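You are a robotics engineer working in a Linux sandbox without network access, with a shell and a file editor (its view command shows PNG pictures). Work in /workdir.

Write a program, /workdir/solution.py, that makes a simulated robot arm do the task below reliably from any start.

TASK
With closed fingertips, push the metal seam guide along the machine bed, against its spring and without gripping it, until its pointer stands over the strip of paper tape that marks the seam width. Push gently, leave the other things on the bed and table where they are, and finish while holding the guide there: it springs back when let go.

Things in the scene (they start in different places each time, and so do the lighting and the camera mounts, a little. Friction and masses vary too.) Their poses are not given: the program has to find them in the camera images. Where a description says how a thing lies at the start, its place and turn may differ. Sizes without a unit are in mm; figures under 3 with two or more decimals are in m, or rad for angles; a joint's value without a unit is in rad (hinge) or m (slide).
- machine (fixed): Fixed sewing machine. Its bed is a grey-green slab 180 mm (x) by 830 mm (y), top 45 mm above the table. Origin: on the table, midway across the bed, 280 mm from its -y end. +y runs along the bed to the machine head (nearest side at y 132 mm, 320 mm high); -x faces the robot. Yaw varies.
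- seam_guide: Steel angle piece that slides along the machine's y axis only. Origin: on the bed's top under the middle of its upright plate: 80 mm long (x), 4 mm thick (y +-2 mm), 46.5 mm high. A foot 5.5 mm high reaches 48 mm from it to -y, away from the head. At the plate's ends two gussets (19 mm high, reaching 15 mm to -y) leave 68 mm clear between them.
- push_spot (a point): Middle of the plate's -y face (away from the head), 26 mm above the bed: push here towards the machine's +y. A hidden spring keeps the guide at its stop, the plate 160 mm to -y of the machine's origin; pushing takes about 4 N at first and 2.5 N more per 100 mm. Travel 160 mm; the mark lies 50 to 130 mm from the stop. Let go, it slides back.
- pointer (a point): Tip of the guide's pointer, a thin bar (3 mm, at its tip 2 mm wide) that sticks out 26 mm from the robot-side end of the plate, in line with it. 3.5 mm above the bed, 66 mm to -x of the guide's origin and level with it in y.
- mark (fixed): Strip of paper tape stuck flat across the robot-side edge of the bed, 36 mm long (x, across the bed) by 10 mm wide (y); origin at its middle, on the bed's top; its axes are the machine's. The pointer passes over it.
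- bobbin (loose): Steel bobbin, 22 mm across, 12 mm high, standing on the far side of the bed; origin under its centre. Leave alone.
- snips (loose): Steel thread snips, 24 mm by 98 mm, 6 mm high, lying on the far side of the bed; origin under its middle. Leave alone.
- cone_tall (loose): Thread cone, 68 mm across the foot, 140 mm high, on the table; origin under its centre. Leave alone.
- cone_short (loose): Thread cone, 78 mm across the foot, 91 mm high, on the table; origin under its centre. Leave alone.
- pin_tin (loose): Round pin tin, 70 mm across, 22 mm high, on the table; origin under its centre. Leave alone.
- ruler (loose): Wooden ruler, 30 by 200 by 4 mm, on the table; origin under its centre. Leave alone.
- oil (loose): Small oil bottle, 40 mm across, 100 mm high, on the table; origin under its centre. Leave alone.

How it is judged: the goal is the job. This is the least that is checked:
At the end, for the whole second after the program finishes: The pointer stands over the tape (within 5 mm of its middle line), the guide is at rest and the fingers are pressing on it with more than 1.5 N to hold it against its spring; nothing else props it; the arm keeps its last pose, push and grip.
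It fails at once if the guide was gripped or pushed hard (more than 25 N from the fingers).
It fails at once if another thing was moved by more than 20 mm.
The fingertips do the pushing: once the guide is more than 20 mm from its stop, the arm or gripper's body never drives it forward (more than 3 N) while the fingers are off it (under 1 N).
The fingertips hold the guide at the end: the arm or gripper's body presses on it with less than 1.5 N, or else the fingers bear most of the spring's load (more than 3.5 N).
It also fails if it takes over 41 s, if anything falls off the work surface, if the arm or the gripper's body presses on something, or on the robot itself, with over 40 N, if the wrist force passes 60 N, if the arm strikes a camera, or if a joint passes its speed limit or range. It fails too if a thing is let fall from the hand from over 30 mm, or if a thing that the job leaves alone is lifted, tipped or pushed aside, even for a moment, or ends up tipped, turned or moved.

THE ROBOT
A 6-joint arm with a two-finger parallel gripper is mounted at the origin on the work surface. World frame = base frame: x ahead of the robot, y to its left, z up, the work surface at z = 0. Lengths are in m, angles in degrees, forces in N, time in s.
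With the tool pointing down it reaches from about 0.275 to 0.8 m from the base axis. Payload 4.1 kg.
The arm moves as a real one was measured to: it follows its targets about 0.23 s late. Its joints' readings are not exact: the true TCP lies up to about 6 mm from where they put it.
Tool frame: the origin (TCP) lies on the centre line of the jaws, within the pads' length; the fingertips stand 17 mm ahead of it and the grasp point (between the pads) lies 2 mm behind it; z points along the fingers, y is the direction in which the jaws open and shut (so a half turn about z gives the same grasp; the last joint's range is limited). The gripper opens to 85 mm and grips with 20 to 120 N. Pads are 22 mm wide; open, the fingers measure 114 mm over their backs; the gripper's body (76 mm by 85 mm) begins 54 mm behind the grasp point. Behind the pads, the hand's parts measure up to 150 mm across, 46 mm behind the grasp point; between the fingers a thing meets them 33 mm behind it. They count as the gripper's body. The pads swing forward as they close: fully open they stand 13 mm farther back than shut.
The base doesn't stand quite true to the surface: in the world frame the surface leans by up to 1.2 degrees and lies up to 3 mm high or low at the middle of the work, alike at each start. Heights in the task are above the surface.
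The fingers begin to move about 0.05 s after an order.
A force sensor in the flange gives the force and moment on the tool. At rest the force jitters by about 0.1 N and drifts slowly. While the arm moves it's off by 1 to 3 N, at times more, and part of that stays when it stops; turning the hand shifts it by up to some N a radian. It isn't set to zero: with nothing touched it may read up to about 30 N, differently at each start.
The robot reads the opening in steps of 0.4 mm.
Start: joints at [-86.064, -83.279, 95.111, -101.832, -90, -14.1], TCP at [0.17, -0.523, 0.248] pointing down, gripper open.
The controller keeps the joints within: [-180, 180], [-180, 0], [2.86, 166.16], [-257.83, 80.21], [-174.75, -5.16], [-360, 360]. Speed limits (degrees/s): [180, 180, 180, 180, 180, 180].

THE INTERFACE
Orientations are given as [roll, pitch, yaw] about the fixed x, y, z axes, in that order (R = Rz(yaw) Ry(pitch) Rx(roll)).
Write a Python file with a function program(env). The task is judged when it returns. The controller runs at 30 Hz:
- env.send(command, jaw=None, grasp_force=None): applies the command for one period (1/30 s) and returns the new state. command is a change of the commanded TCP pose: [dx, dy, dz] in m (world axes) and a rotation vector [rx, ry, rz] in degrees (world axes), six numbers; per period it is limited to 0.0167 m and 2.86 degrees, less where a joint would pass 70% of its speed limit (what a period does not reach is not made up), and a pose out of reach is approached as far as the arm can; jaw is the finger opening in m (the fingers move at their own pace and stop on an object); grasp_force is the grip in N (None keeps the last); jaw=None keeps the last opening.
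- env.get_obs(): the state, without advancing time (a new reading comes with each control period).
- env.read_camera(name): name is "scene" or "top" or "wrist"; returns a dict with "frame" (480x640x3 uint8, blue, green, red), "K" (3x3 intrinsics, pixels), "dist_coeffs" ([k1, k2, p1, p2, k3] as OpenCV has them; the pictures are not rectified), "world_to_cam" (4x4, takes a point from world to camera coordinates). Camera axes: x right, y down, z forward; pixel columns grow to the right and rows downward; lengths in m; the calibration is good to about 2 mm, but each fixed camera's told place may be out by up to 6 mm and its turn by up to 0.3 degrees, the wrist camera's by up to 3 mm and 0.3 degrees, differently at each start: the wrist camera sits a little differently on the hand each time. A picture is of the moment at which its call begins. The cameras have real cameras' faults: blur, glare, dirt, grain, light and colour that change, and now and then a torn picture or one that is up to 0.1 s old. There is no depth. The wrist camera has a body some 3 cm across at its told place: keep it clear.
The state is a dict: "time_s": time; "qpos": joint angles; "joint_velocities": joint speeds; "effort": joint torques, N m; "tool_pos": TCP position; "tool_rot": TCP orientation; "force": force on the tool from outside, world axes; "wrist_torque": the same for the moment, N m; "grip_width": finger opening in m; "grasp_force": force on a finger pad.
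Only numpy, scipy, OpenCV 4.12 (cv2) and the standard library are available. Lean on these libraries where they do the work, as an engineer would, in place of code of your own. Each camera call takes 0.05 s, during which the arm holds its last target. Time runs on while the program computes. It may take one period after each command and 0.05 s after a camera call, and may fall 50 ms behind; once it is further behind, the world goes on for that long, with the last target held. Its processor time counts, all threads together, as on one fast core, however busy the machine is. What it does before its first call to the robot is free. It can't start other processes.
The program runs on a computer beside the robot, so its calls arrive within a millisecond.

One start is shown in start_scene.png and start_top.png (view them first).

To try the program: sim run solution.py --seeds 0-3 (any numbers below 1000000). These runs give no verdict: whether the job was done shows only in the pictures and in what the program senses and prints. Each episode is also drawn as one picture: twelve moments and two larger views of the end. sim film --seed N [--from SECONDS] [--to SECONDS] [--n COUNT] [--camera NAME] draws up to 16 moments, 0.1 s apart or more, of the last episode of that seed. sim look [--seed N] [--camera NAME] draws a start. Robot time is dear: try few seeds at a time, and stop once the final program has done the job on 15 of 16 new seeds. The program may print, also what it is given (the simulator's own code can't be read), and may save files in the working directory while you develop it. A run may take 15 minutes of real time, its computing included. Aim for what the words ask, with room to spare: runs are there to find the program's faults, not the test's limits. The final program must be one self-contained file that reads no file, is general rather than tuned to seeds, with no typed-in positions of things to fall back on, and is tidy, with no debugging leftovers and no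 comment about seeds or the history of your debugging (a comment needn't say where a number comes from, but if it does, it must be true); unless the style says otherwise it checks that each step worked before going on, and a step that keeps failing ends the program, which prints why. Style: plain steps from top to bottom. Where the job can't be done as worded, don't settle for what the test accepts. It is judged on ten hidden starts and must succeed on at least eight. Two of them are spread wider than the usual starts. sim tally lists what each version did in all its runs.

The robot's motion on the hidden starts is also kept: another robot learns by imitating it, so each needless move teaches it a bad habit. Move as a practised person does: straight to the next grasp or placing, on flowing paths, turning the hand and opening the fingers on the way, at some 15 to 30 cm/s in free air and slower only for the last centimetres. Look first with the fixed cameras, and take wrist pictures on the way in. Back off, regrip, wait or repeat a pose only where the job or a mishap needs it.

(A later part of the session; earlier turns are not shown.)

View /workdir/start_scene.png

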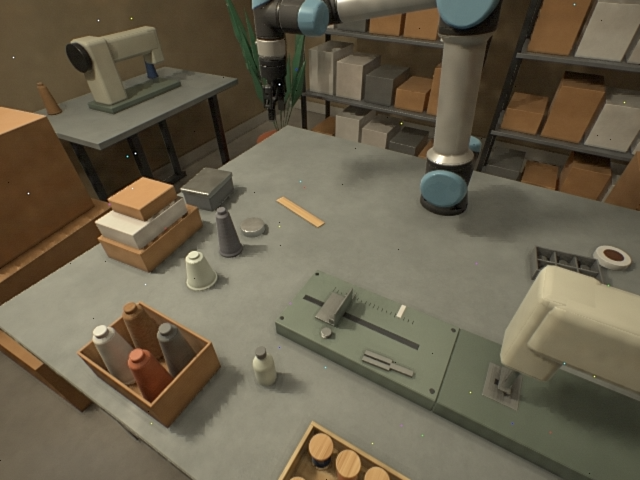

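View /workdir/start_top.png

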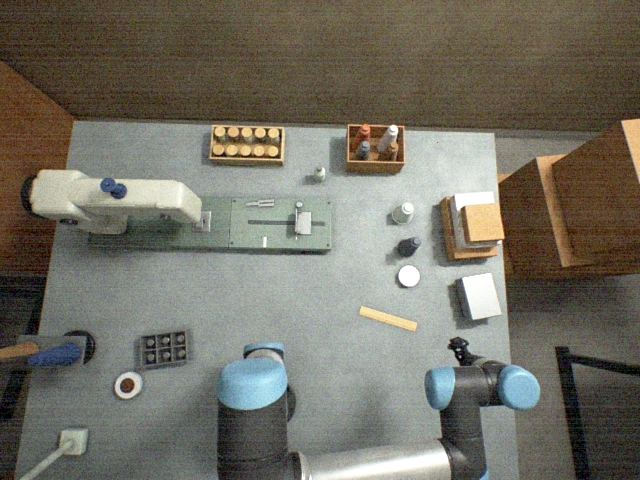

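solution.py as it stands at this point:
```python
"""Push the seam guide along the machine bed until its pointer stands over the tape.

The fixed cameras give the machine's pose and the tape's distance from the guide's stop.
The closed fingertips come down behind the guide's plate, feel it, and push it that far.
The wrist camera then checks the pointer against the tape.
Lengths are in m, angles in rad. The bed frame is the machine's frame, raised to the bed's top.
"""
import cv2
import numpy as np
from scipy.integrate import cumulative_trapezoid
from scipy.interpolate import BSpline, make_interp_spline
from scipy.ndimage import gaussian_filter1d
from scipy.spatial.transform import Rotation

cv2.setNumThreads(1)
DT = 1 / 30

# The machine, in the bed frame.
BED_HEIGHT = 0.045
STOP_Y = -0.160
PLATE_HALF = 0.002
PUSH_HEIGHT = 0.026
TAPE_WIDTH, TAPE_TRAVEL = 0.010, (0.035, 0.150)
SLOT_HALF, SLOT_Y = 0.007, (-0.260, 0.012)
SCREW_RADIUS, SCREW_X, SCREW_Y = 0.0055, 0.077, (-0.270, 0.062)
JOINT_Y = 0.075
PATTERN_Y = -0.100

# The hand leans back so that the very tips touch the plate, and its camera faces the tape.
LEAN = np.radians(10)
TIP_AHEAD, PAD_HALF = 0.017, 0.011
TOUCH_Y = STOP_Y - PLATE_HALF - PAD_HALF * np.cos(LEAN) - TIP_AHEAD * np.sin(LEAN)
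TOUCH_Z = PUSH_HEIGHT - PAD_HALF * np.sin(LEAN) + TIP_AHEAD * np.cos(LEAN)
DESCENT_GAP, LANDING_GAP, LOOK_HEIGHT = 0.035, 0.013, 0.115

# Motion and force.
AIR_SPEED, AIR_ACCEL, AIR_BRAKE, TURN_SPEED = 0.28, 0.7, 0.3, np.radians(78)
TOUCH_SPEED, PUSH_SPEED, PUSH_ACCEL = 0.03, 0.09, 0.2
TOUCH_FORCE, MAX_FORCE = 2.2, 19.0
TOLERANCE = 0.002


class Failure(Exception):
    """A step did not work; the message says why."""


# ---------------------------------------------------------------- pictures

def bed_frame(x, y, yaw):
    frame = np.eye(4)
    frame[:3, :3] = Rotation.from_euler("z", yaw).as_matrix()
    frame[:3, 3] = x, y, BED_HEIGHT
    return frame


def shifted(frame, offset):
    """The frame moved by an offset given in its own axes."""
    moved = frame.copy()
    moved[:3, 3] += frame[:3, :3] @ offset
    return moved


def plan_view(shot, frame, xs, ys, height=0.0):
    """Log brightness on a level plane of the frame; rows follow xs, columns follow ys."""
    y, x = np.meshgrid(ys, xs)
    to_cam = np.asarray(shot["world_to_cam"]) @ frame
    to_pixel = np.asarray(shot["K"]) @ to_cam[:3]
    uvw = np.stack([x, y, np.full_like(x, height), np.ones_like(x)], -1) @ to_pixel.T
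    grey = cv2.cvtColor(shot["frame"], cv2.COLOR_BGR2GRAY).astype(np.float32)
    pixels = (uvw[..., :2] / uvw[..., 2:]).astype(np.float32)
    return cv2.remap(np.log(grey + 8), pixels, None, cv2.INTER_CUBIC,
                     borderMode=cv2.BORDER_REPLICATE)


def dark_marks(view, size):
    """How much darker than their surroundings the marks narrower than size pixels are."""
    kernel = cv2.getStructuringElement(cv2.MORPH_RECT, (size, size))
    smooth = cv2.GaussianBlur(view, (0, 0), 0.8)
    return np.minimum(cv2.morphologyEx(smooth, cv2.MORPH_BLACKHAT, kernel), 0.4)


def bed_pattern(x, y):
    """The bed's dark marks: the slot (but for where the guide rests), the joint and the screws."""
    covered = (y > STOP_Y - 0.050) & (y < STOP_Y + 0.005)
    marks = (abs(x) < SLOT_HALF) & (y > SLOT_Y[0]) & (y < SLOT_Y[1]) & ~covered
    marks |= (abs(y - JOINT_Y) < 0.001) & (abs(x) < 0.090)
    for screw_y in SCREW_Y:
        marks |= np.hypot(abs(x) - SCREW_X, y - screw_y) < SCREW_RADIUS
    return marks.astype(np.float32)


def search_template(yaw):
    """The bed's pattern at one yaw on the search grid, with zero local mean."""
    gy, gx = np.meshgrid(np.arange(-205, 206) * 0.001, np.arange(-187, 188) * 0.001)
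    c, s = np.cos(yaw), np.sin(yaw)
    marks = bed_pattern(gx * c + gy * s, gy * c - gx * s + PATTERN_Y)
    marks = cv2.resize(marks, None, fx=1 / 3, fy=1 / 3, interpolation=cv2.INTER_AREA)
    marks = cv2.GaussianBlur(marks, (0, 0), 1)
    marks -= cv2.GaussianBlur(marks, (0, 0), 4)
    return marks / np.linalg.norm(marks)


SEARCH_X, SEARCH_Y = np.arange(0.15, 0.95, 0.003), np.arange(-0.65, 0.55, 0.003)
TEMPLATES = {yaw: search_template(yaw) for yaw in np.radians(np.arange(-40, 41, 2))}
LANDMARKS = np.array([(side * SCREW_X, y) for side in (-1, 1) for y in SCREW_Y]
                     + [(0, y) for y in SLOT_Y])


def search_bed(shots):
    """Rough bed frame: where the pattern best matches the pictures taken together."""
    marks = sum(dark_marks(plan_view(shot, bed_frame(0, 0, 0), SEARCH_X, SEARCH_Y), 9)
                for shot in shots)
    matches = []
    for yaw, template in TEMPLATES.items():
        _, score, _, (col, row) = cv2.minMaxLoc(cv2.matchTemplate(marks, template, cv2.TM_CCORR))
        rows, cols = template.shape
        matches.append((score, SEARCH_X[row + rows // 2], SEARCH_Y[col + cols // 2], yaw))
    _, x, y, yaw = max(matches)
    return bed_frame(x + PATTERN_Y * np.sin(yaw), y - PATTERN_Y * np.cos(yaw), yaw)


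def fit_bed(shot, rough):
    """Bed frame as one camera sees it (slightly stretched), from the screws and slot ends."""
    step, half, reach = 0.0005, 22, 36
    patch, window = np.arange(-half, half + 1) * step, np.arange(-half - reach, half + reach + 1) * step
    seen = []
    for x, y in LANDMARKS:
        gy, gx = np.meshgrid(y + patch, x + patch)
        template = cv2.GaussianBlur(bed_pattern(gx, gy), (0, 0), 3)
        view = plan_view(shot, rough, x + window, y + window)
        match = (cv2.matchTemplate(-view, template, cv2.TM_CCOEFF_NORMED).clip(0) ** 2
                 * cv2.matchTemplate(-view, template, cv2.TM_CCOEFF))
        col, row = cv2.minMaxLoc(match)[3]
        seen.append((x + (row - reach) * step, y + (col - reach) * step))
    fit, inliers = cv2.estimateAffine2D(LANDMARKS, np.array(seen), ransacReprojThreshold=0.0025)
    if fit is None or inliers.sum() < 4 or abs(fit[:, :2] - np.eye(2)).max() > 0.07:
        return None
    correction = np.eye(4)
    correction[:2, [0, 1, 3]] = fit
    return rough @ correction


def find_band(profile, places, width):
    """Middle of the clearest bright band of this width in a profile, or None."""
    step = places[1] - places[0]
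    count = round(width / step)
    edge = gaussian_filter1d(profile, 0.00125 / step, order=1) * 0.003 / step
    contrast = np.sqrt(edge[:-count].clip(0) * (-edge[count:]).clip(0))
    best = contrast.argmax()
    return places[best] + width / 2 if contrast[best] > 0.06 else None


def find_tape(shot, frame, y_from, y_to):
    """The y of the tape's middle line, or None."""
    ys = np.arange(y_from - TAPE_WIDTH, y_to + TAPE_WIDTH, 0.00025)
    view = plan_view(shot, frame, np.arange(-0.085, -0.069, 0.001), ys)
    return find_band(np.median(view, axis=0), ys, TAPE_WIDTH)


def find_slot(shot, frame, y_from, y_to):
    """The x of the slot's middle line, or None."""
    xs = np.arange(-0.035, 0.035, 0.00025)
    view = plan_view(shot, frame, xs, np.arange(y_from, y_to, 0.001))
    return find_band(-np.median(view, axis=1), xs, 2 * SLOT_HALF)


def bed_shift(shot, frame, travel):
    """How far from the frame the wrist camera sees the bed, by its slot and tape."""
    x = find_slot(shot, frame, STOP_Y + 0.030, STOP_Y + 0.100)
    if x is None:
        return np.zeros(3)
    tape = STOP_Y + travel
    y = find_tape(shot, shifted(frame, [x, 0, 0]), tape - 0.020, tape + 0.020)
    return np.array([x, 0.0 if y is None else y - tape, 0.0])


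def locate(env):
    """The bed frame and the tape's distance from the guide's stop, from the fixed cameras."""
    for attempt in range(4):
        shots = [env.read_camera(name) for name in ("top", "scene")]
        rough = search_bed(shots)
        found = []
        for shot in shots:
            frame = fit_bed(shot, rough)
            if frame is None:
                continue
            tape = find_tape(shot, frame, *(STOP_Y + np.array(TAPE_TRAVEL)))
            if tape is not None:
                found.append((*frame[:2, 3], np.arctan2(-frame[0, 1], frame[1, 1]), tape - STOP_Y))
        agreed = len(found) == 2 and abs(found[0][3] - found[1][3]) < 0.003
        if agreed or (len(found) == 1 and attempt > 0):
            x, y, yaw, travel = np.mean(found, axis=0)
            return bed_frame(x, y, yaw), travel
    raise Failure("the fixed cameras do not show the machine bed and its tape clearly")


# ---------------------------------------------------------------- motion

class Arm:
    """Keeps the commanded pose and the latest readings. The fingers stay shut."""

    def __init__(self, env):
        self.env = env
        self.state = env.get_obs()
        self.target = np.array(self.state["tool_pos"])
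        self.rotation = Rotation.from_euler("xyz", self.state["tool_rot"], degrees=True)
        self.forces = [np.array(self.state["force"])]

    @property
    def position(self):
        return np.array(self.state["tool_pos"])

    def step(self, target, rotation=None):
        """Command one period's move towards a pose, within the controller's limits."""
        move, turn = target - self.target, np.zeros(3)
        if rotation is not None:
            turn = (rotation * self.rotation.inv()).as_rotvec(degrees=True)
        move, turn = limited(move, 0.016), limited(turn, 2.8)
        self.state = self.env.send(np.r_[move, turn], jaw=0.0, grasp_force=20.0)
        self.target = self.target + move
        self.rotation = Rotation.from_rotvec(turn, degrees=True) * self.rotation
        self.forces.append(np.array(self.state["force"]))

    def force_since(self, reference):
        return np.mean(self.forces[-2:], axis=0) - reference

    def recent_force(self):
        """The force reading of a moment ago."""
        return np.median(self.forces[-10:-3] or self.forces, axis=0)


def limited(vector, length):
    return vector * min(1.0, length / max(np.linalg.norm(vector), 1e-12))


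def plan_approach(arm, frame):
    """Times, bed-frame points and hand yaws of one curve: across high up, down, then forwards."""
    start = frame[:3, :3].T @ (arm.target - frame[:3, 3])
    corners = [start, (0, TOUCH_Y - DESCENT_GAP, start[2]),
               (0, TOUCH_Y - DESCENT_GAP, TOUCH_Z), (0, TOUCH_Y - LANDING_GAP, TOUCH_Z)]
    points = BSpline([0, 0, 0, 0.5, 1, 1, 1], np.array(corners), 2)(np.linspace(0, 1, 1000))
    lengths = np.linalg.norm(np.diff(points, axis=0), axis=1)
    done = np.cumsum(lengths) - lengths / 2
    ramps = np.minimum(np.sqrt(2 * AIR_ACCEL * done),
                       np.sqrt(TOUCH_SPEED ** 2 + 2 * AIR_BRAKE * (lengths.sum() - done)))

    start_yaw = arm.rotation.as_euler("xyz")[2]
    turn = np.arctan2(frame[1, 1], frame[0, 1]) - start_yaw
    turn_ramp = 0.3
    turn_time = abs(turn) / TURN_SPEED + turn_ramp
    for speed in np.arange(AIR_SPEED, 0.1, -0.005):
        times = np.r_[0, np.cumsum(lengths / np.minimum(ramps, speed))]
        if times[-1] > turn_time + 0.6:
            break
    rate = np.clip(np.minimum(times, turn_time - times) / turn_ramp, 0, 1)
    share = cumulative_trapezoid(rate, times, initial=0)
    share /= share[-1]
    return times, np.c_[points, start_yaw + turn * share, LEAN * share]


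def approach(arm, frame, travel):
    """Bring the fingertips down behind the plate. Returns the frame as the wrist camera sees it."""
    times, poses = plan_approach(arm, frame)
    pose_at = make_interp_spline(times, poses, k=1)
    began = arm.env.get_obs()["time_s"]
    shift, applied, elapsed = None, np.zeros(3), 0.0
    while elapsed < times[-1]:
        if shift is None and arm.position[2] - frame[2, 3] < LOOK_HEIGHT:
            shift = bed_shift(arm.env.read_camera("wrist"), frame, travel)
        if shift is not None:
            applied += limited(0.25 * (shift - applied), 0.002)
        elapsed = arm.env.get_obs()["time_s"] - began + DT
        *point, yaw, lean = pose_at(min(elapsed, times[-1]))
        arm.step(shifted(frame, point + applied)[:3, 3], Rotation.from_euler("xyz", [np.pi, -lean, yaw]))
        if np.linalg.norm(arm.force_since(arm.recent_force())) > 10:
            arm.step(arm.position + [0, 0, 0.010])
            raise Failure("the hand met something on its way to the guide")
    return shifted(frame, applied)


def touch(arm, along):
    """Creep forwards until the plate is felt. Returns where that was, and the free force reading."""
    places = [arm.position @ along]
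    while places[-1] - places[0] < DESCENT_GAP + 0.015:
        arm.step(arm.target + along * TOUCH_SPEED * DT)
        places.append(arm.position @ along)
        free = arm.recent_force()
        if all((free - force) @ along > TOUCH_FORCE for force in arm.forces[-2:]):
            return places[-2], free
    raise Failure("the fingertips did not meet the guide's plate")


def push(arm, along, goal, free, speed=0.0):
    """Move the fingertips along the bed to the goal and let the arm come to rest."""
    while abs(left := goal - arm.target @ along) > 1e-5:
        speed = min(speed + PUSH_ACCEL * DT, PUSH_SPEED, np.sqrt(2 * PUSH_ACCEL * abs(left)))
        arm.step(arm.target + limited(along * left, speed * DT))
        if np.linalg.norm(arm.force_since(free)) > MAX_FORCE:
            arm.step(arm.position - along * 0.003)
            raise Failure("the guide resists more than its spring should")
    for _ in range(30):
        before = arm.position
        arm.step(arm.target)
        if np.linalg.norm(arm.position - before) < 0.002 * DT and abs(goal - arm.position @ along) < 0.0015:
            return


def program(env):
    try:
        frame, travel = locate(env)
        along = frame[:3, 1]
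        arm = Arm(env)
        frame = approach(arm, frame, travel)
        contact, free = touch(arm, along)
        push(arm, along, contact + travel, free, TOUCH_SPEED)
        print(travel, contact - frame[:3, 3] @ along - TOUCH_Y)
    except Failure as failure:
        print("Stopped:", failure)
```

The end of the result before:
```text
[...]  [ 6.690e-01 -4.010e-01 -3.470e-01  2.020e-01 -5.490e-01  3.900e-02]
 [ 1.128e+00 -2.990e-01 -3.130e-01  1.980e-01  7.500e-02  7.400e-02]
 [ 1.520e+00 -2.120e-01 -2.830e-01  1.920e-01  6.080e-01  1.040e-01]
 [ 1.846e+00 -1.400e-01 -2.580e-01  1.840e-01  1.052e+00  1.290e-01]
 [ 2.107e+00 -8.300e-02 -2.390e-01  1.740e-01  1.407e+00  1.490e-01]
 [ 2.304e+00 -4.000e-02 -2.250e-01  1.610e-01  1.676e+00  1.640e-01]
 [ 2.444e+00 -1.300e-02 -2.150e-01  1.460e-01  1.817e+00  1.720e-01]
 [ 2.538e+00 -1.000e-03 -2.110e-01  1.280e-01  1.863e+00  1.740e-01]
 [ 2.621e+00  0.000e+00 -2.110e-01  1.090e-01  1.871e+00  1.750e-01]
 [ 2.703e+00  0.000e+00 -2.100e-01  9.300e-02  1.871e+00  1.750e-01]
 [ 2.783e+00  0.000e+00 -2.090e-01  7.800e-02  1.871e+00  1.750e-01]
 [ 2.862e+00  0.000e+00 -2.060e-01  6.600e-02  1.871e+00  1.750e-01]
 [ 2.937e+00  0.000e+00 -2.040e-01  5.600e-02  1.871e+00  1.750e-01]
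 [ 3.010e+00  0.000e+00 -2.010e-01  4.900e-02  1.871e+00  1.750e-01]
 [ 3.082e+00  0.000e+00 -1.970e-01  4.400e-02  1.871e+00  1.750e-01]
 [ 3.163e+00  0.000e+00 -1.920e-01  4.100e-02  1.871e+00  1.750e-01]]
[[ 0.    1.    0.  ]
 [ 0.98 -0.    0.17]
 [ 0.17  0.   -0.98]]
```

```bash
cd /workdir; cat solution.py wrap.txt > dev.py; sim run dev.py --seeds 0-5
cat > v4.py <<'E'
from solution import *
import pickle,glob,sys,os
V=[]
for f in sorted(glob.glob('r/*.pkl'),key=os.path.getmtime)[-int(sys.argv[1]):]:
    r=pickle.load(open(f,'rb'));C={n:v for n,v,_ in r['calls']};F=C['approach'];tr=C['locate'][1]
    W=[c for n,c,o in r['shots'] if n=='wrist'];k=[i for n,v,i in r['calls'] if n=='touch'][0]
    Fo=np.array([o['force'] for o,c in r['obs']])-C['touch'][1];Fo=Fo@F[:3,:3]
    print(f,'shift',(C['bed_shift']*1e3).round(1),'contact',round((C['touch'][0]-F[:3,3]@F[:3,1]-TOUCH_Y)*1e3,1),'Fend',Fo[-1].round(1),'Fy',Fo[k-14:k+3,1].round(1))
    y=STOP_Y+tr
    v=plan_view(W[-1],F,np.arange(-.1,-.035,.0002),y+np.arange(-.025,.025,.0002))
    v=np.exp(v);v=np.clip(v/np.percentile(v,99.5)*255,0,255).astype('u1')
    V.append(np.hstack([cv2.resize(W[0]['frame'],(433,325)),cv2.cvtColor(v,8)[:325]]))
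if len(V)%2:V.append(V[0]*0)
cv2.imwrite('a.png',np.vstack([np.hstack(V[i:i+2]) for i in range(0,len(V),2)]))
E
python3 v4.py 6
```

View /workdir/a.png

```text
seed 0: ran (8.28 s)
  peaks (forces smoothed over 0.04 s; joint_speed as a share of its limit): {'wrist_N': 10.26, 'joint_speed': 0.29}
  printed:
    0.12475000000000008 0.003164696074273887
    tag 0.1248_0e5
seed 1: ran (8.08 s)
  peaks (forces smoothed over 0.04 s; joint_speed as a share of its limit): {'wrist_N': 8.65, 'joint_speed': 0.31}
  printed:
    0.08512500000000005 0.004123499456270274
    tag 0.0851_754
seed 2: ran (8.18 s)
  peaks (forces smoothed over 0.04 s; joint_speed as a share of its limit): {'wrist_N': 10.21, 'joint_speed': 0.32}
  printed:
    0.11000000000000007 0.0050690136830334465
    tag 0.1100_69c
seed 3: ran (7.98 s)
  peaks (forces smoothed over 0.04 s; joint_speed as a share of its limit): {'wrist_N': 8.63, 'joint_speed': 0.32}
  printed:
    0.08600000000000005 0.003062907422552108
    tag 0.0860_45b
seed 4: ran (7.75 s)
  peaks (forces smoothed over 0.04 s; joint_speed as a share of its limit): {'wrist_N': 9.0, 'joint_speed': 0.31}
  printed:
    0.08087500000000004 0.0031424744812765804
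    tag 0.0809_798
seed 5: ran (7.82 s)
  peaks (forces smoothed over 0.04 s; joint_speed as a share of its limit): {'wrist_N': 8.42, 'joint_speed': 0.29}
  printed:
    0.08225000000000005 0.00019107271003732107
    tag 0.0823_086
seed 0 drawn, picture: /workdir/pics/film_13_0.png
seed 1 drawn, picture: /workdir/pics/film_13_1.png
seed 2 drawn, picture: /workdir/pics/film_13_2.png
seed 3 drawn, picture: /workdir/pics/film_13_3.png
seed 4 drawn, picture: /workdir/pics/film_13_4.png
seed 5 drawn, picture: /workdir/pics/film_13_5.png
6 run
r/0.0860_45b.pkl shift [ 0.3 -0.2  0. ] contact 3.1 Fend [ 2.4 -6.2  5.4] Fy [ 0.2  0.7  0.4  0.2 -0.3 -0.1  0.   0.7 -0.   0.4  0.1  0.4 -4.3 -4.1
 -4.3 -4.4 -4.5]
r/0.1248_0e5.pkl shift [ 4.8 -1.7  0. ] contact 3.2 Fend [ 1.3 -7.2  7.2] Fy [-0.1 -0.1  0.   0.6  0.5 -0.   0.  -0.3 -0.   0.2 -0.   0.2 -4.8 -4.4
 -4.6 -4.5 -4.2]
r/0.0851_754.pkl shift [-1.2 -8.2  0. ] contact 4.1 Fend [ 1.2 -6.6  6. ] Fy [-0.2 -0.3 -0.1  0.3 -0.   0.  -0.4  0.1 -0.4  0.  -0.1  0.2 -3.8 -4.7
 -4.7 -4.8 -5.1]
r/0.1100_69c.pkl shift [-0.5 -7.2  0. ] contact 5.1 Fend [ 2.6 -6.8  6.9] Fy [ 0.6  0.4  0.6  0.4  0.3 -0.1  0.  -0.4 -0.1  0.5  0.8  0.7 -4.3 -3.8
 -3.7 -3.7 -3.6]
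r/0.0809_798.pkl shift [5.8 0.5 0. ] contact 3.1 Fend [-0.8 -6.4  6.6] Fy [ 0.4  0.3 -0.4 -0.5  0.3 -0.1 -0.3  0.   0.2  0.3 -0.2 -0.3 -3.8 -4.2
 -4.5 -4.5 -4.7]
r/0.0823_086.pkl shift [4.8 2.  0. ] contact 0.2 Fend [ 0.7 -6.4  5.7] Fy [-0.  -0.1 -0.6 -0.4  0.1 -0.7 -0.4 -0.2  0.3  0.1  0.  -0.6 -5.9 -5.1
 -5.3 -4.6 -4.9]
```

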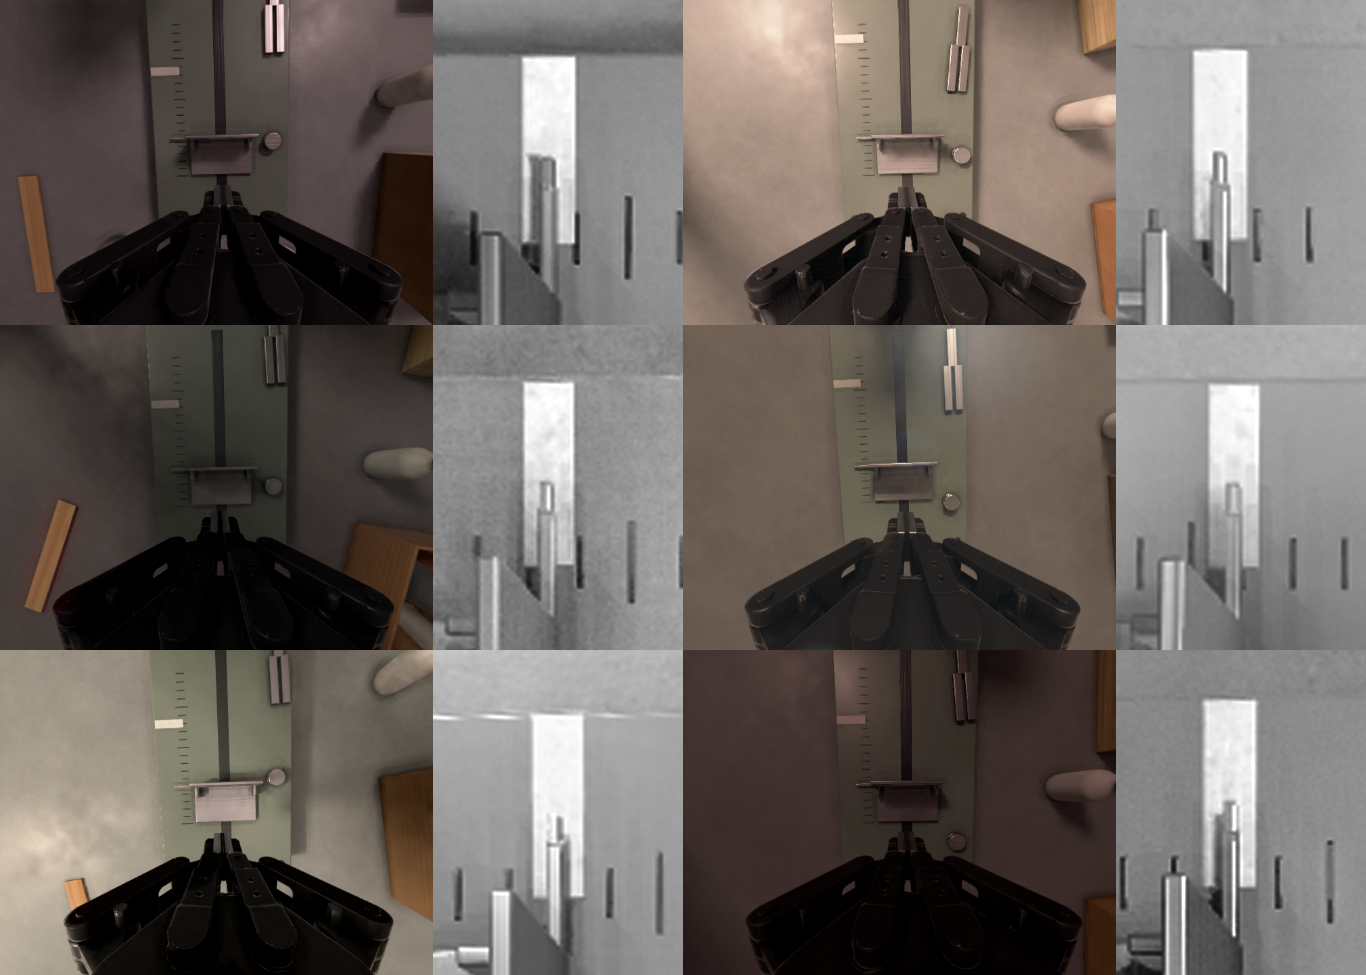

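```bash
cd /workdir; python3 - <<'E'
s=open('solution.py').read()
s=s.replace('''def locate(env)''','''def pointer_gap(shot, frame, tool_pos):
    """How far the tape's middle lies ahead of the pointer while the fingertips hold the plate."""
    expected = (tool_pos - frame[:3, 3]) @ frame[:3, 1] - TOUCH_Y + STOP_Y
    tape = find_tape(shot, frame, expected - 0.030, expected + 0.030)
    if tape is None:
        return None
    step = 0.00025
    ys = expected + np.arange(-0.010, 0.007, step)
    with_pointer = plan_view(shot, frame, np.arange(-0.064, -0.057, 0.0005), ys, POINTER_TOP)
    beyond_tip = plan_view(shot, frame, np.arange(-0.082, -0.072, 0.0005), ys, POINTER_TOP)
    edges = [abs(gaussian_filter1d(view.mean(axis=0), 1.5, order=1)) for view in (with_pointer, beyond_tip)]
    bar = gaussian_filter1d((edges[0] - 1.5 * maximum_filter1d(edges[1], 5)).clip(0), 0.0012 / step)
    return tape - ys[bar.argmax()] if bar.max() > 0.005 else None


def locate(env)''').replace("import gaussian_filter1d","import gaussian_filter1d, maximum_filter1d").replace("PUSH_HEIGHT = 0.026\n","PUSH_HEIGHT = 0.026\nPOINTER_TOP = 0.005\n")
a=s.index('def program')
s=s[:a]+'''def remaining_gap(arm, frame):
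    """The gap from pointer to tape. One that calls for a move must show in most of three pictures."""
    gaps = []
    for _ in range(3):
        gap = pointer_gap(arm.env.read_camera("wrist"), frame, arm.position)
        if gap is not None:
            if abs(gap) <= TOLERANCE:
                return gap
            gaps.append(gap)
    if len(gaps) < 2 or np.ptp(gaps) > TOLERANCE:
        raise Failure("holding the guide at the measured distance, but the wrist camera cannot confirm it")
    return np.median(gaps)


def program(env):
    try:
        # 1. Find the machine and the tape.
        frame, travel = locate(env)
        along = frame[:3, 1]

        # 2. Come down behind the guide, closing the fingers and turning the hand on the way.
        arm = Arm(env)
        frame = approach(arm, frame, travel)

        # 3. Feel the plate, then push it as far as the tape lies from the stop.
        contact, free = touch(arm, along)
        push(arm, along, contact + travel, free, TOUCH_SPEED)

        # 4. Check the hold and the pointer; move again only if the pointer is off.
        for corrections_left in (2, 1, 0):
            load = -arm.force_since(free) @ along
            if load < TOUCH_FORCE:
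                raise Failure("the fingertips are no longer pressing on the guide")
            gap = remaining_gap(arm, frame)
            if abs(gap) <= TOLERANCE:
                print(f"Holding the guide with {load:.1f} N, "
                      f"its pointer {abs(gap) * 1000:.1f} mm from the tape's middle.")
                return
            if corrections_left:
                push(arm, along, arm.target @ along + gap, free)
        raise Failure(f"the pointer stays {abs(gap) * 1000:.1f} mm from the tape's middle")
    except Failure as failure:
        print("Stopped:", failure)
'''
open('solution.py','w').write(s)
E
cat > t2.py <<'E'
from solution import *
import pickle,glob
for f in sorted(glob.glob('r/*.pkl')):
    r=pickle.load(open(f,'rb'));C={n:v for n,v,_ in r['calls']};F=C['approach']
    W=[(c,o) for n,c,o in r['shots'] if n=='wrist'][1:]
    g=[pointer_gap(c,F,o['tool_pos']) for c,o in W]
    c,o=W[-1];e=(o['tool_pos']-F[:3,3])@F[:3,1]-TOUCH_Y+STOP_Y
    print(f,[None if x is None else round(x*1e3,1) for x in g],'tape-expected',round(1e3*(find_tape(c,F,e-.03,e+.03)-e),1))
cs,T,log,pics,end=pickle.load(open('d/ex.pkl','rb'))
c,o=pics[5];print(pointer_gap(c,T,o['tool_pos']))
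E
python3 t2.py
```

View /workdir/pics/film_13_0.png

```text
r/0.0809_798.pkl [np.float64(-1.2), np.float64(-1.2)] tape-expected -2.5
r/0.0823_086.pkl [np.float64(1.8), np.float64(1.8)] tape-expected -1.7
r/0.0851_754.pkl [np.float64(0.8), np.float64(0.5)] tape-expected -5.2
r/0.0860_45b.pkl [np.float64(1.8), np.float64(1.8)] tape-expected -4.0
r/0.1100_69c.pkl [np.float64(-2.2), np.float64(-2.2)] tape-expected -5.7
r/0.1248_0e5.pkl [np.float64(0.5), np.float64(0.5)] tape-expected -6.5
-0.017749999999999988
```

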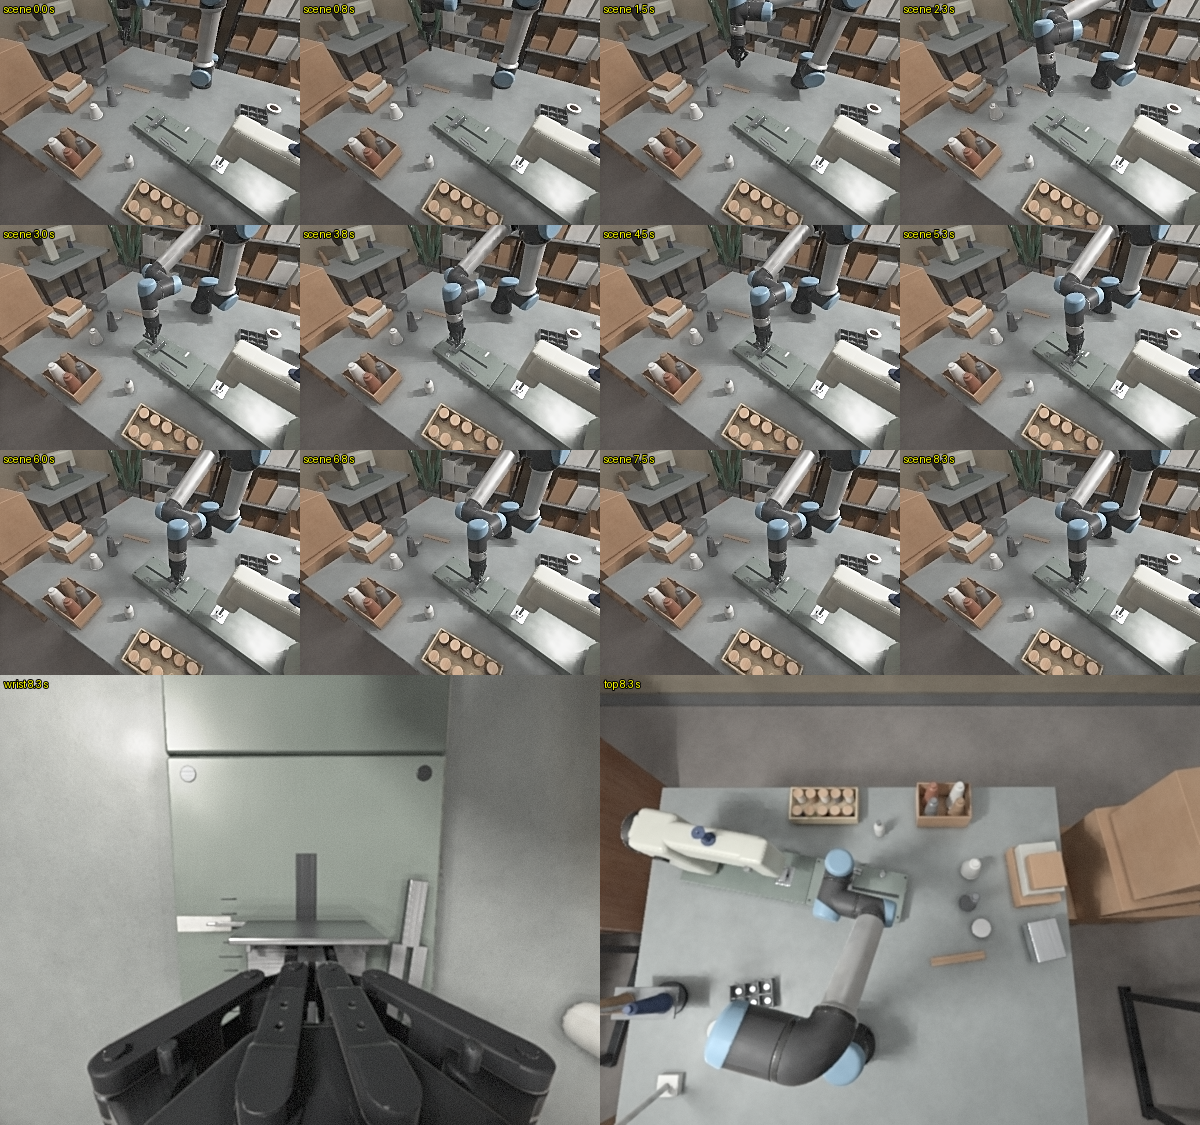

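```bash
cd /workdir; cat > t3.py <<'E'
from solution import *
import pickle,glob
D=[]
for f in sorted(glob.glob('r/*.pkl')):
    r=pickle.load(open(f,'rb'));C={n:v for n,v,_ in r['calls']};F=C['approach']
    D+=[(c,F,o['tool_pos']) for n,c,o in r['shots'] if n=='wrist'][-1:]
step=.00025
for order,sg,lin,x0,x1,sm in [(o,s,l,x0,x1,sm) for o,s in((1,1),(2,1),(2,2)) for l in(0,1) for x0,x1 in((-.065,-.058),(-.066,-.062)) for sm in(.0012,)]:
    out=[]
    for c,F,p in D:
        e=(p-F[:3,3])@F[:3,1]-TOUCH_Y+STOP_Y;t=find_tape(c,F,e-.03,e+.03);ys=e+np.arange(-.013,.006,step)
        v=[plan_view(c,F,np.arange(a,b,.0005),ys,.004) for a,b in((x0,x1),(-.082,-.072))]
        if lin:v=[np.exp(u) for u in v]
        E=[abs(gaussian_filter1d(u.mean(0),sg,order=order,truncate=6)) for u in v]
        b=gaussian_filter1d((E[0]-1.5*maximum_filter1d(E[1],5)).clip(0),sm/step)
        out.append((t-ys[b.argmax()])*1e3)
    print(order,sg,lin,x0,x1,np.round(out,1))
E
python3 t3.py
```

```text
1 1 0 -0.065 -0.058 [-0.7 -1.5 -0.5 -1.5 -1.7  0.3]
1 1 0 -0.066 -0.062 [-1.  -1.2 -1.  -1.7  0.  -0.7]
1 1 1 -0.065 -0.058 [-0.5 -1.7 -0.5 -1.7 -2.   0.3]
1 1 1 -0.066 -0.062 [-1.  -1.5 -1.  -2.  -0.2 -0.7]
2 1 0 -0.065 -0.058 [-0.5 -1.7 -0.7 -1.5 -2.  -0.5]
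2 1 0 -0.066 -0.062 [-0.7 -1.5 -1.  -1.7 -0.2 -1. ]
2 1 1 -0.065 -0.058 [-0.2 -1.7 -0.7 -1.7 -2.2 -0.7]
2 1 1 -0.066 -0.062 [-0.7 -1.7 -1.  -1.7 -0.2 -1. ]
2 2 0 -0.065 -0.058 [-0.5 -1.5  0.  -1.5 -1.5  0.3]
2 2 0 -0.066 -0.062 [-1.  -1.  -0.7 -1.7 -0.2 -0.5]
2 2 1 -0.065 -0.058 [-0.5 -1.7  0.  -1.7 -1.7  0. ]
2 2 1 -0.066 -0.062 [-1.  -1.2 -0.7 -2.  -0.2 -0.5]
```

```bash
cd /workdir; python3 - <<'E'
s=open('solution.py').read()
def rep(a,b):
    global s
    assert a in s,a
    s=s.replace(a,b)
rep("POINTER_TOP = 0.005","POINTER_HEIGHT = 0.004")
a=s.index("    ys = expected + np.arange(-0.010");b=s.index("def locate")
s=s[:a]+'''    ys = expected + np.arange(-0.013, 0.006, step)

    def thin_lines(x_from, x_to):
        view = plan_view(shot, frame, np.arange(x_from, x_to, 0.0005), ys, POINTER_HEIGHT)
        return abs(gaussian_filter1d(view.mean(axis=0), 2, order=2, truncate=6))

    # The tape's edges run on beyond the pointer's tip, so they can be taken away.
    at_tip, beyond_tip = thin_lines(-0.066, -0.062), thin_lines(-0.082, -0.072)
    bar = gaussian_filter1d((at_tip - 1.5 * maximum_filter1d(beyond_tip, 5)).clip(0), 0.0012 / step)
    return tape - ys[bar.argmax()] if bar.max() > 0.001 else None


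'''+s[b:]
rep("TOLERANCE = 0.002","TOLERANCE = 0.0025")
rep("return places[-2], free","return np.mean(places[-3:-1]), free")
rep('''        if np.linalg.norm(arm.position - before) < 0.002 * DT and abs(goal - arm.position @ along) < 0.0015:
            return
''','''        if abs((arm.position - before) @ along) < REST_SPEED * DT and abs(goal - arm.position @ along) < 0.002:
            return
    raise Failure("the arm did not come to rest at the end of the push")
''')
rep("TOUCH_SPEED, PUSH_SPEED, PUSH_ACCEL = 0.03, 0.09, 0.2","TOUCH_SPEED, PUSH_SPEED, PUSH_ACCEL, REST_SPEED = 0.03, 0.09, 0.2, 0.001")
rep('''        agreed = len(found) == 2 and abs(found[0][3] - found[1][3]) < 0.003
        if agreed or (len(found) == 1 and attempt > 0):
            x, y, yaw, travel = np.mean(found, axis=0)
''','''        # Failing agreement on a second look, one camera will do: the wrist camera checks it later.
        agreed = len(found) == 2 and abs(found[0][3] - found[1][3]) < 0.003
        if agreed or (found and attempt > 0):
            x, y, yaw, travel = np.mean(found, axis=0) if agreed else found[0]
''')
open('solution.py','w').write(s)
E
python3 t2.py; mkdir -p old; mv r/* old/; cat solution.py wrap.txt > dev.py; sim run dev.py --seeds 100-107 | grep -v drawn; python3 v4.py 8 | grep -v '^ '| cut -c1-100
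```

View /workdir/a.png

```text
r/0.0809_798.pkl [np.float64(-1.0), np.float64(-1.0)] tape-expected -2.5
r/0.0823_086.pkl [np.float64(-1.2), np.float64(-1.0)] tape-expected -1.7
r/0.0851_754.pkl [np.float64(-0.5), np.float64(-0.7)] tape-expected -5.2
r/0.0860_45b.pkl [np.float64(-1.7), np.float64(-1.7)] tape-expected -4.0
r/0.1100_69c.pkl [np.float64(-0.2), np.float64(-0.2)] tape-expected -5.7
r/0.1248_0e5.pkl [np.float64(-0.5), np.float64(-0.5)] tape-expected -6.5
-0.018999999999999996
seed 100: ran (8.1 s)
  peaks (forces smoothed over 0.04 s; joint_speed as a share of its limit): {'wrist_N': 9.13, 'joint_speed': 0.3}
  printed:
    Holding the guide with 6.5 N, its pointer 0.0 mm from the tape's middle.
    tag 0.0990_fe3
seed 101: ran (8.6 s)
  peaks (forces smoothed over 0.04 s; joint_speed as a share of its limit): {'wrist_N': 10.34, 'joint_speed': 0.28}
  printed:
    Holding the guide with 7.4 N, its pointer 0.3 mm from the tape's middle.
    tag 0.1246_e54
seed 102: ran (7.9 s)
  peaks (forces smoothed over 0.04 s; joint_speed as a share of its limit): {'wrist_N': 9.49, 'joint_speed': 0.3}
  printed:
    Holding the guide with 6.5 N, its pointer 0.0 mm from the tape's middle.
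    tag 0.0871_3ae
seed 103: ran (7.93 s)
  peaks (forces smoothed over 0.04 s; joint_speed as a share of its limit): {'wrist_N': 7.54, 'joint_speed': 0.34}
  printed:
    Holding the guide with 5.6 N, its pointer 1.0 mm from the tape's middle.
    tag 0.0586_42f
seed 104: ran (8.23 s)
  peaks (forces smoothed over 0.04 s; joint_speed as a share of its limit): {'wrist_N': 10.16, 'joint_speed': 0.29}
  printed:
    Holding the guide with 6.7 N, its pointer 0.7 mm from the tape's middle.
    tag 0.1113_767
seed 105: ran (9.57 s)
  peaks (forces smoothed over 0.04 s; joint_speed as a share of its limit): {'wrist_N': 8.43, 'joint_speed': 0.29}
  printed:
    Holding the guide with 3.9 N, its pointer 0.2 mm from the tape's middle.
    tag 0.0733_16f
seed 106: ran (7.73 s)
  peaks (forces smoothed over 0.04 s; joint_speed as a share of its limit): {'wrist_N': 8.63, 'joint_speed': 0.3}
  printed:
    Holding the guide with 5.4 N, its pointer 1.3 mm from the tape's middle.
    tag 0.0625_4be
seed 107: ran (7.93 s)
  peaks (forces smoothed over 0.04 s; joint_speed as a share of its limit): {'wrist_N': 8.17, 'joint_speed': 0.31}
  printed:
    Holding the guide with 5.6 N, its pointer 1.2 mm from the tape's middle.
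    tag 0.0575_ed8
8 run
r/0.0871_3ae.pkl shift [ 0.5 -2.   0. ] contact 0.7 Fend [ 0.8 -6.5  7. ] Fy [-0.1 -0.1 -0.2 -0.1  0
r/0.0990_fe3.pkl shift [4.3 1.8 0. ] contact 4.6 Fend [ 0.1 -6.5  5.5] Fy [ 0.4  0.1  0.4  0.5  0.1 
r/0.0586_42f.pkl shift [ 2.5 -5.   0. ] contact 3.6 Fend [ 3.  -5.7  3.9] Fy [ 0.4  0.2  0.   0.1  0
r/0.1246_e54.pkl shift [ 1.3 -2.2  0. ] contact 1.7 Fend [ 1.3 -7.4  6.8] Fy [-0.3 -0.4  0.1  0.3  0
r/0.0625_4be.pkl shift [3.8 2.  0. ] contact 2.6 Fend [-1.1 -5.5  6.6] Fy [-0.4  0.  -0.2 -0.1  0.  
r/0.1113_767.pkl shift [ 5.  -2.7  0. ] contact 2.6 Fend [ 0.6 -6.7  7.7] Fy [ 0.1  0.2  0.2  0.3  0
r/0.0575_ed8.pkl shift [0.8 3.5 0. ] contact 3.7 Fend [-1.6 -5.8  5.1] Fy [ 0.4 -0.2  0.4  0.2  0.1 
r/0.0733_16f.pkl shift [ 5.8 -0.2  0. ] contact 2.7 Fend [ 1.9 -4.   2.2] Fy [ 0.4  0.6  0.3  0.5 -0
```

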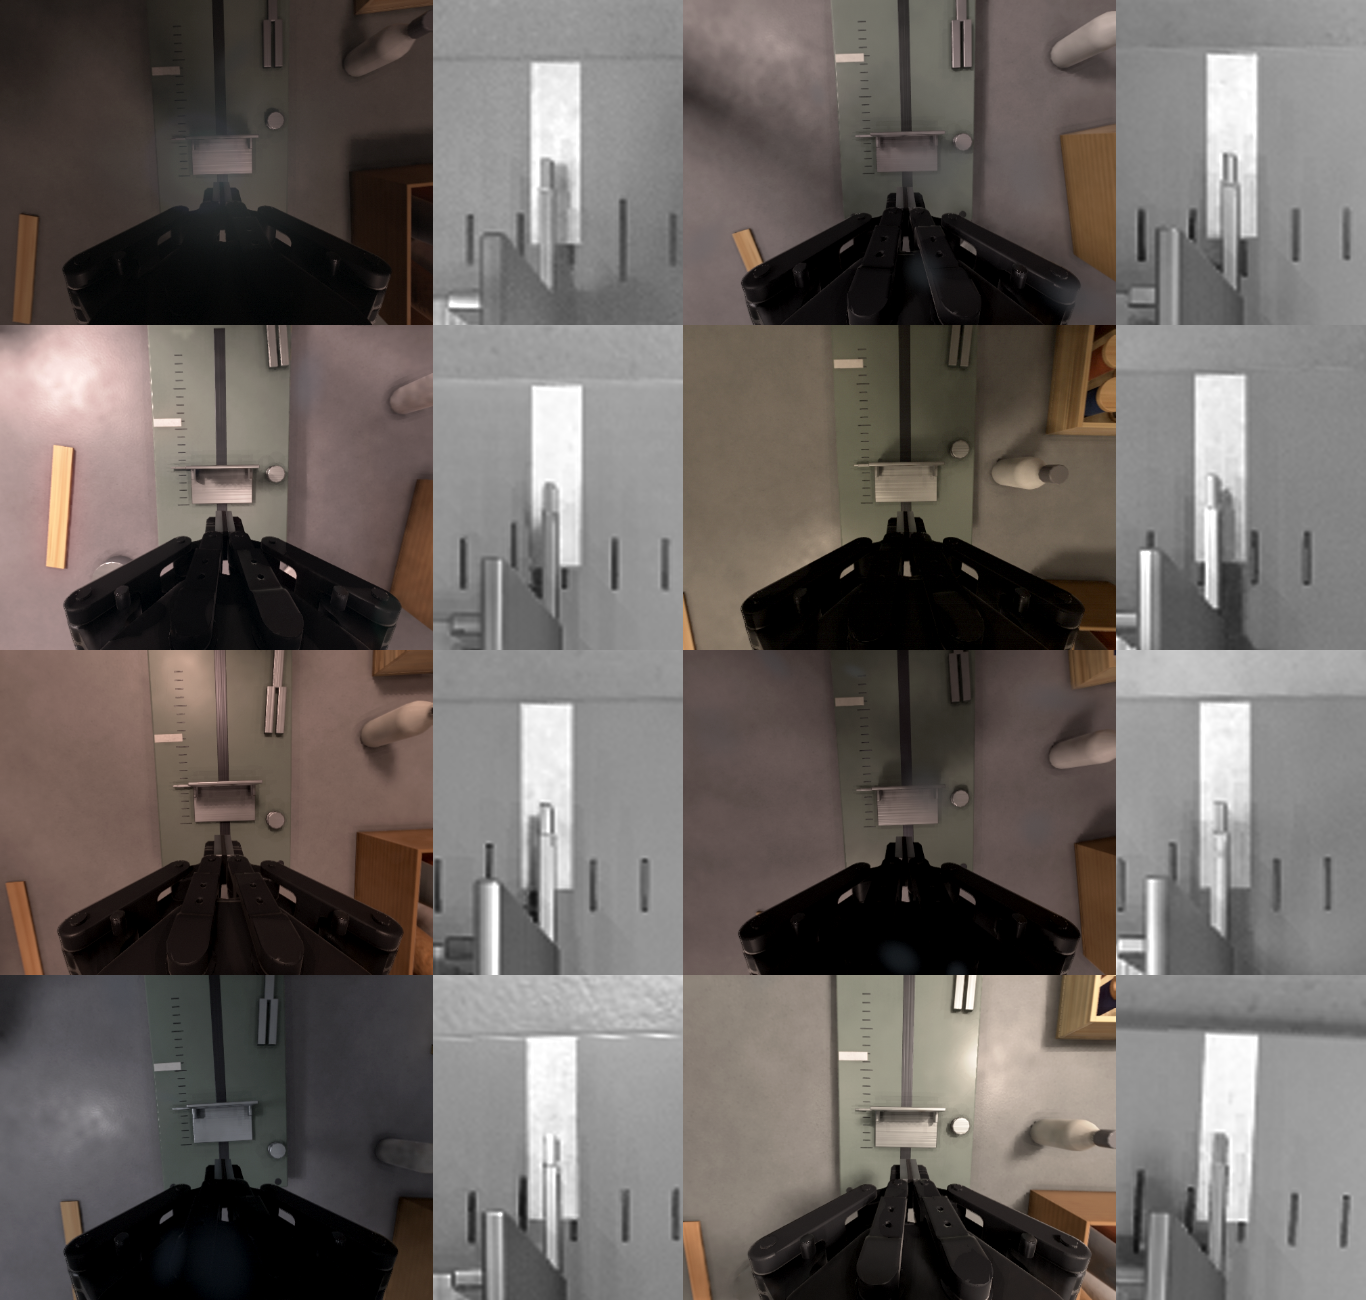

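```bash
cd /workdir; cat > t4.py <<'E'
from solution import *
import pickle
r=pickle.load(open('r/0.0733_16f.pkl','rb'));C={n:v for n,v,_ in r['calls']};F=C['approach'];tr=C['locate'][1]
print([(n,v,i) for n,v,i in r['calls'] if n in('pointer_gap','push','touch')])
V=[]
for n,c,o in r['shots'][3:]:
    v=np.exp(plan_view(c,F,np.arange(-.1,-.035,.0002),STOP_Y+tr+np.arange(-.02,.02,.0002)));V.append(np.clip(v/np.percentile(v,99.5)*255,0,255).astype('u1'))
cv2.imwrite('a.png',np.hstack(V))
P=np.array([o['tool_pos'] for o,c in r['obs']]);t=np.array([o['time_s'] for o,c in r['obs']])
print(t[0],(np.linalg.norm(np.diff(P,axis=0),axis=1)/np.diff(t)*1e3).round().astype(int)[::2])
E
python3 t4.py
```

View /workdir/a.png

```text
[('touch', (np.float64(-0.16373388909116984), array([ -1.46596472, -11.55379313,   2.61462629])), 114), ('push', None, 160), ('pointer_gap', np.float64(-0.0027499999999999747), 160), ('pointer_gap', np.float64(-0.002999999999999975), 160), ('pointer_gap', np.float64(-0.002999999999999975), 160), ('push', None, 179), ('pointer_gap', np.float64(-0.002999999999999975), 179), ('pointer_gap', np.float64(-0.002999999999999975), 179), ('pointer_gap', np.float64(-0.002999999999999975), 179), ('push', None, 197), ('pointer_gap', np.float64(-0.00024999999999997247), 197)]
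0.2333 [  2   9  28  59  94 136 178 213 236 250 258 263 265 268 269 268 270 269
 269 270 270 269 270 269 269 270 270 268 269 270 268 268 269 268 267 257
 235 219 207 190 157 157 141 118  97  72  54  41  36  33  32  30  31  31
  30  31  20  28  32  37  45  55  66  75  81  84  87  88  84  76  65  54
  40  27  16  10   5   3   2   2   0   3   5  11   9   7   4   2   2   0
   1   4  10  11   8   6   4   2   1   1   1   0   1   2   0   1   1   1
   1   1   1   0   0]
```

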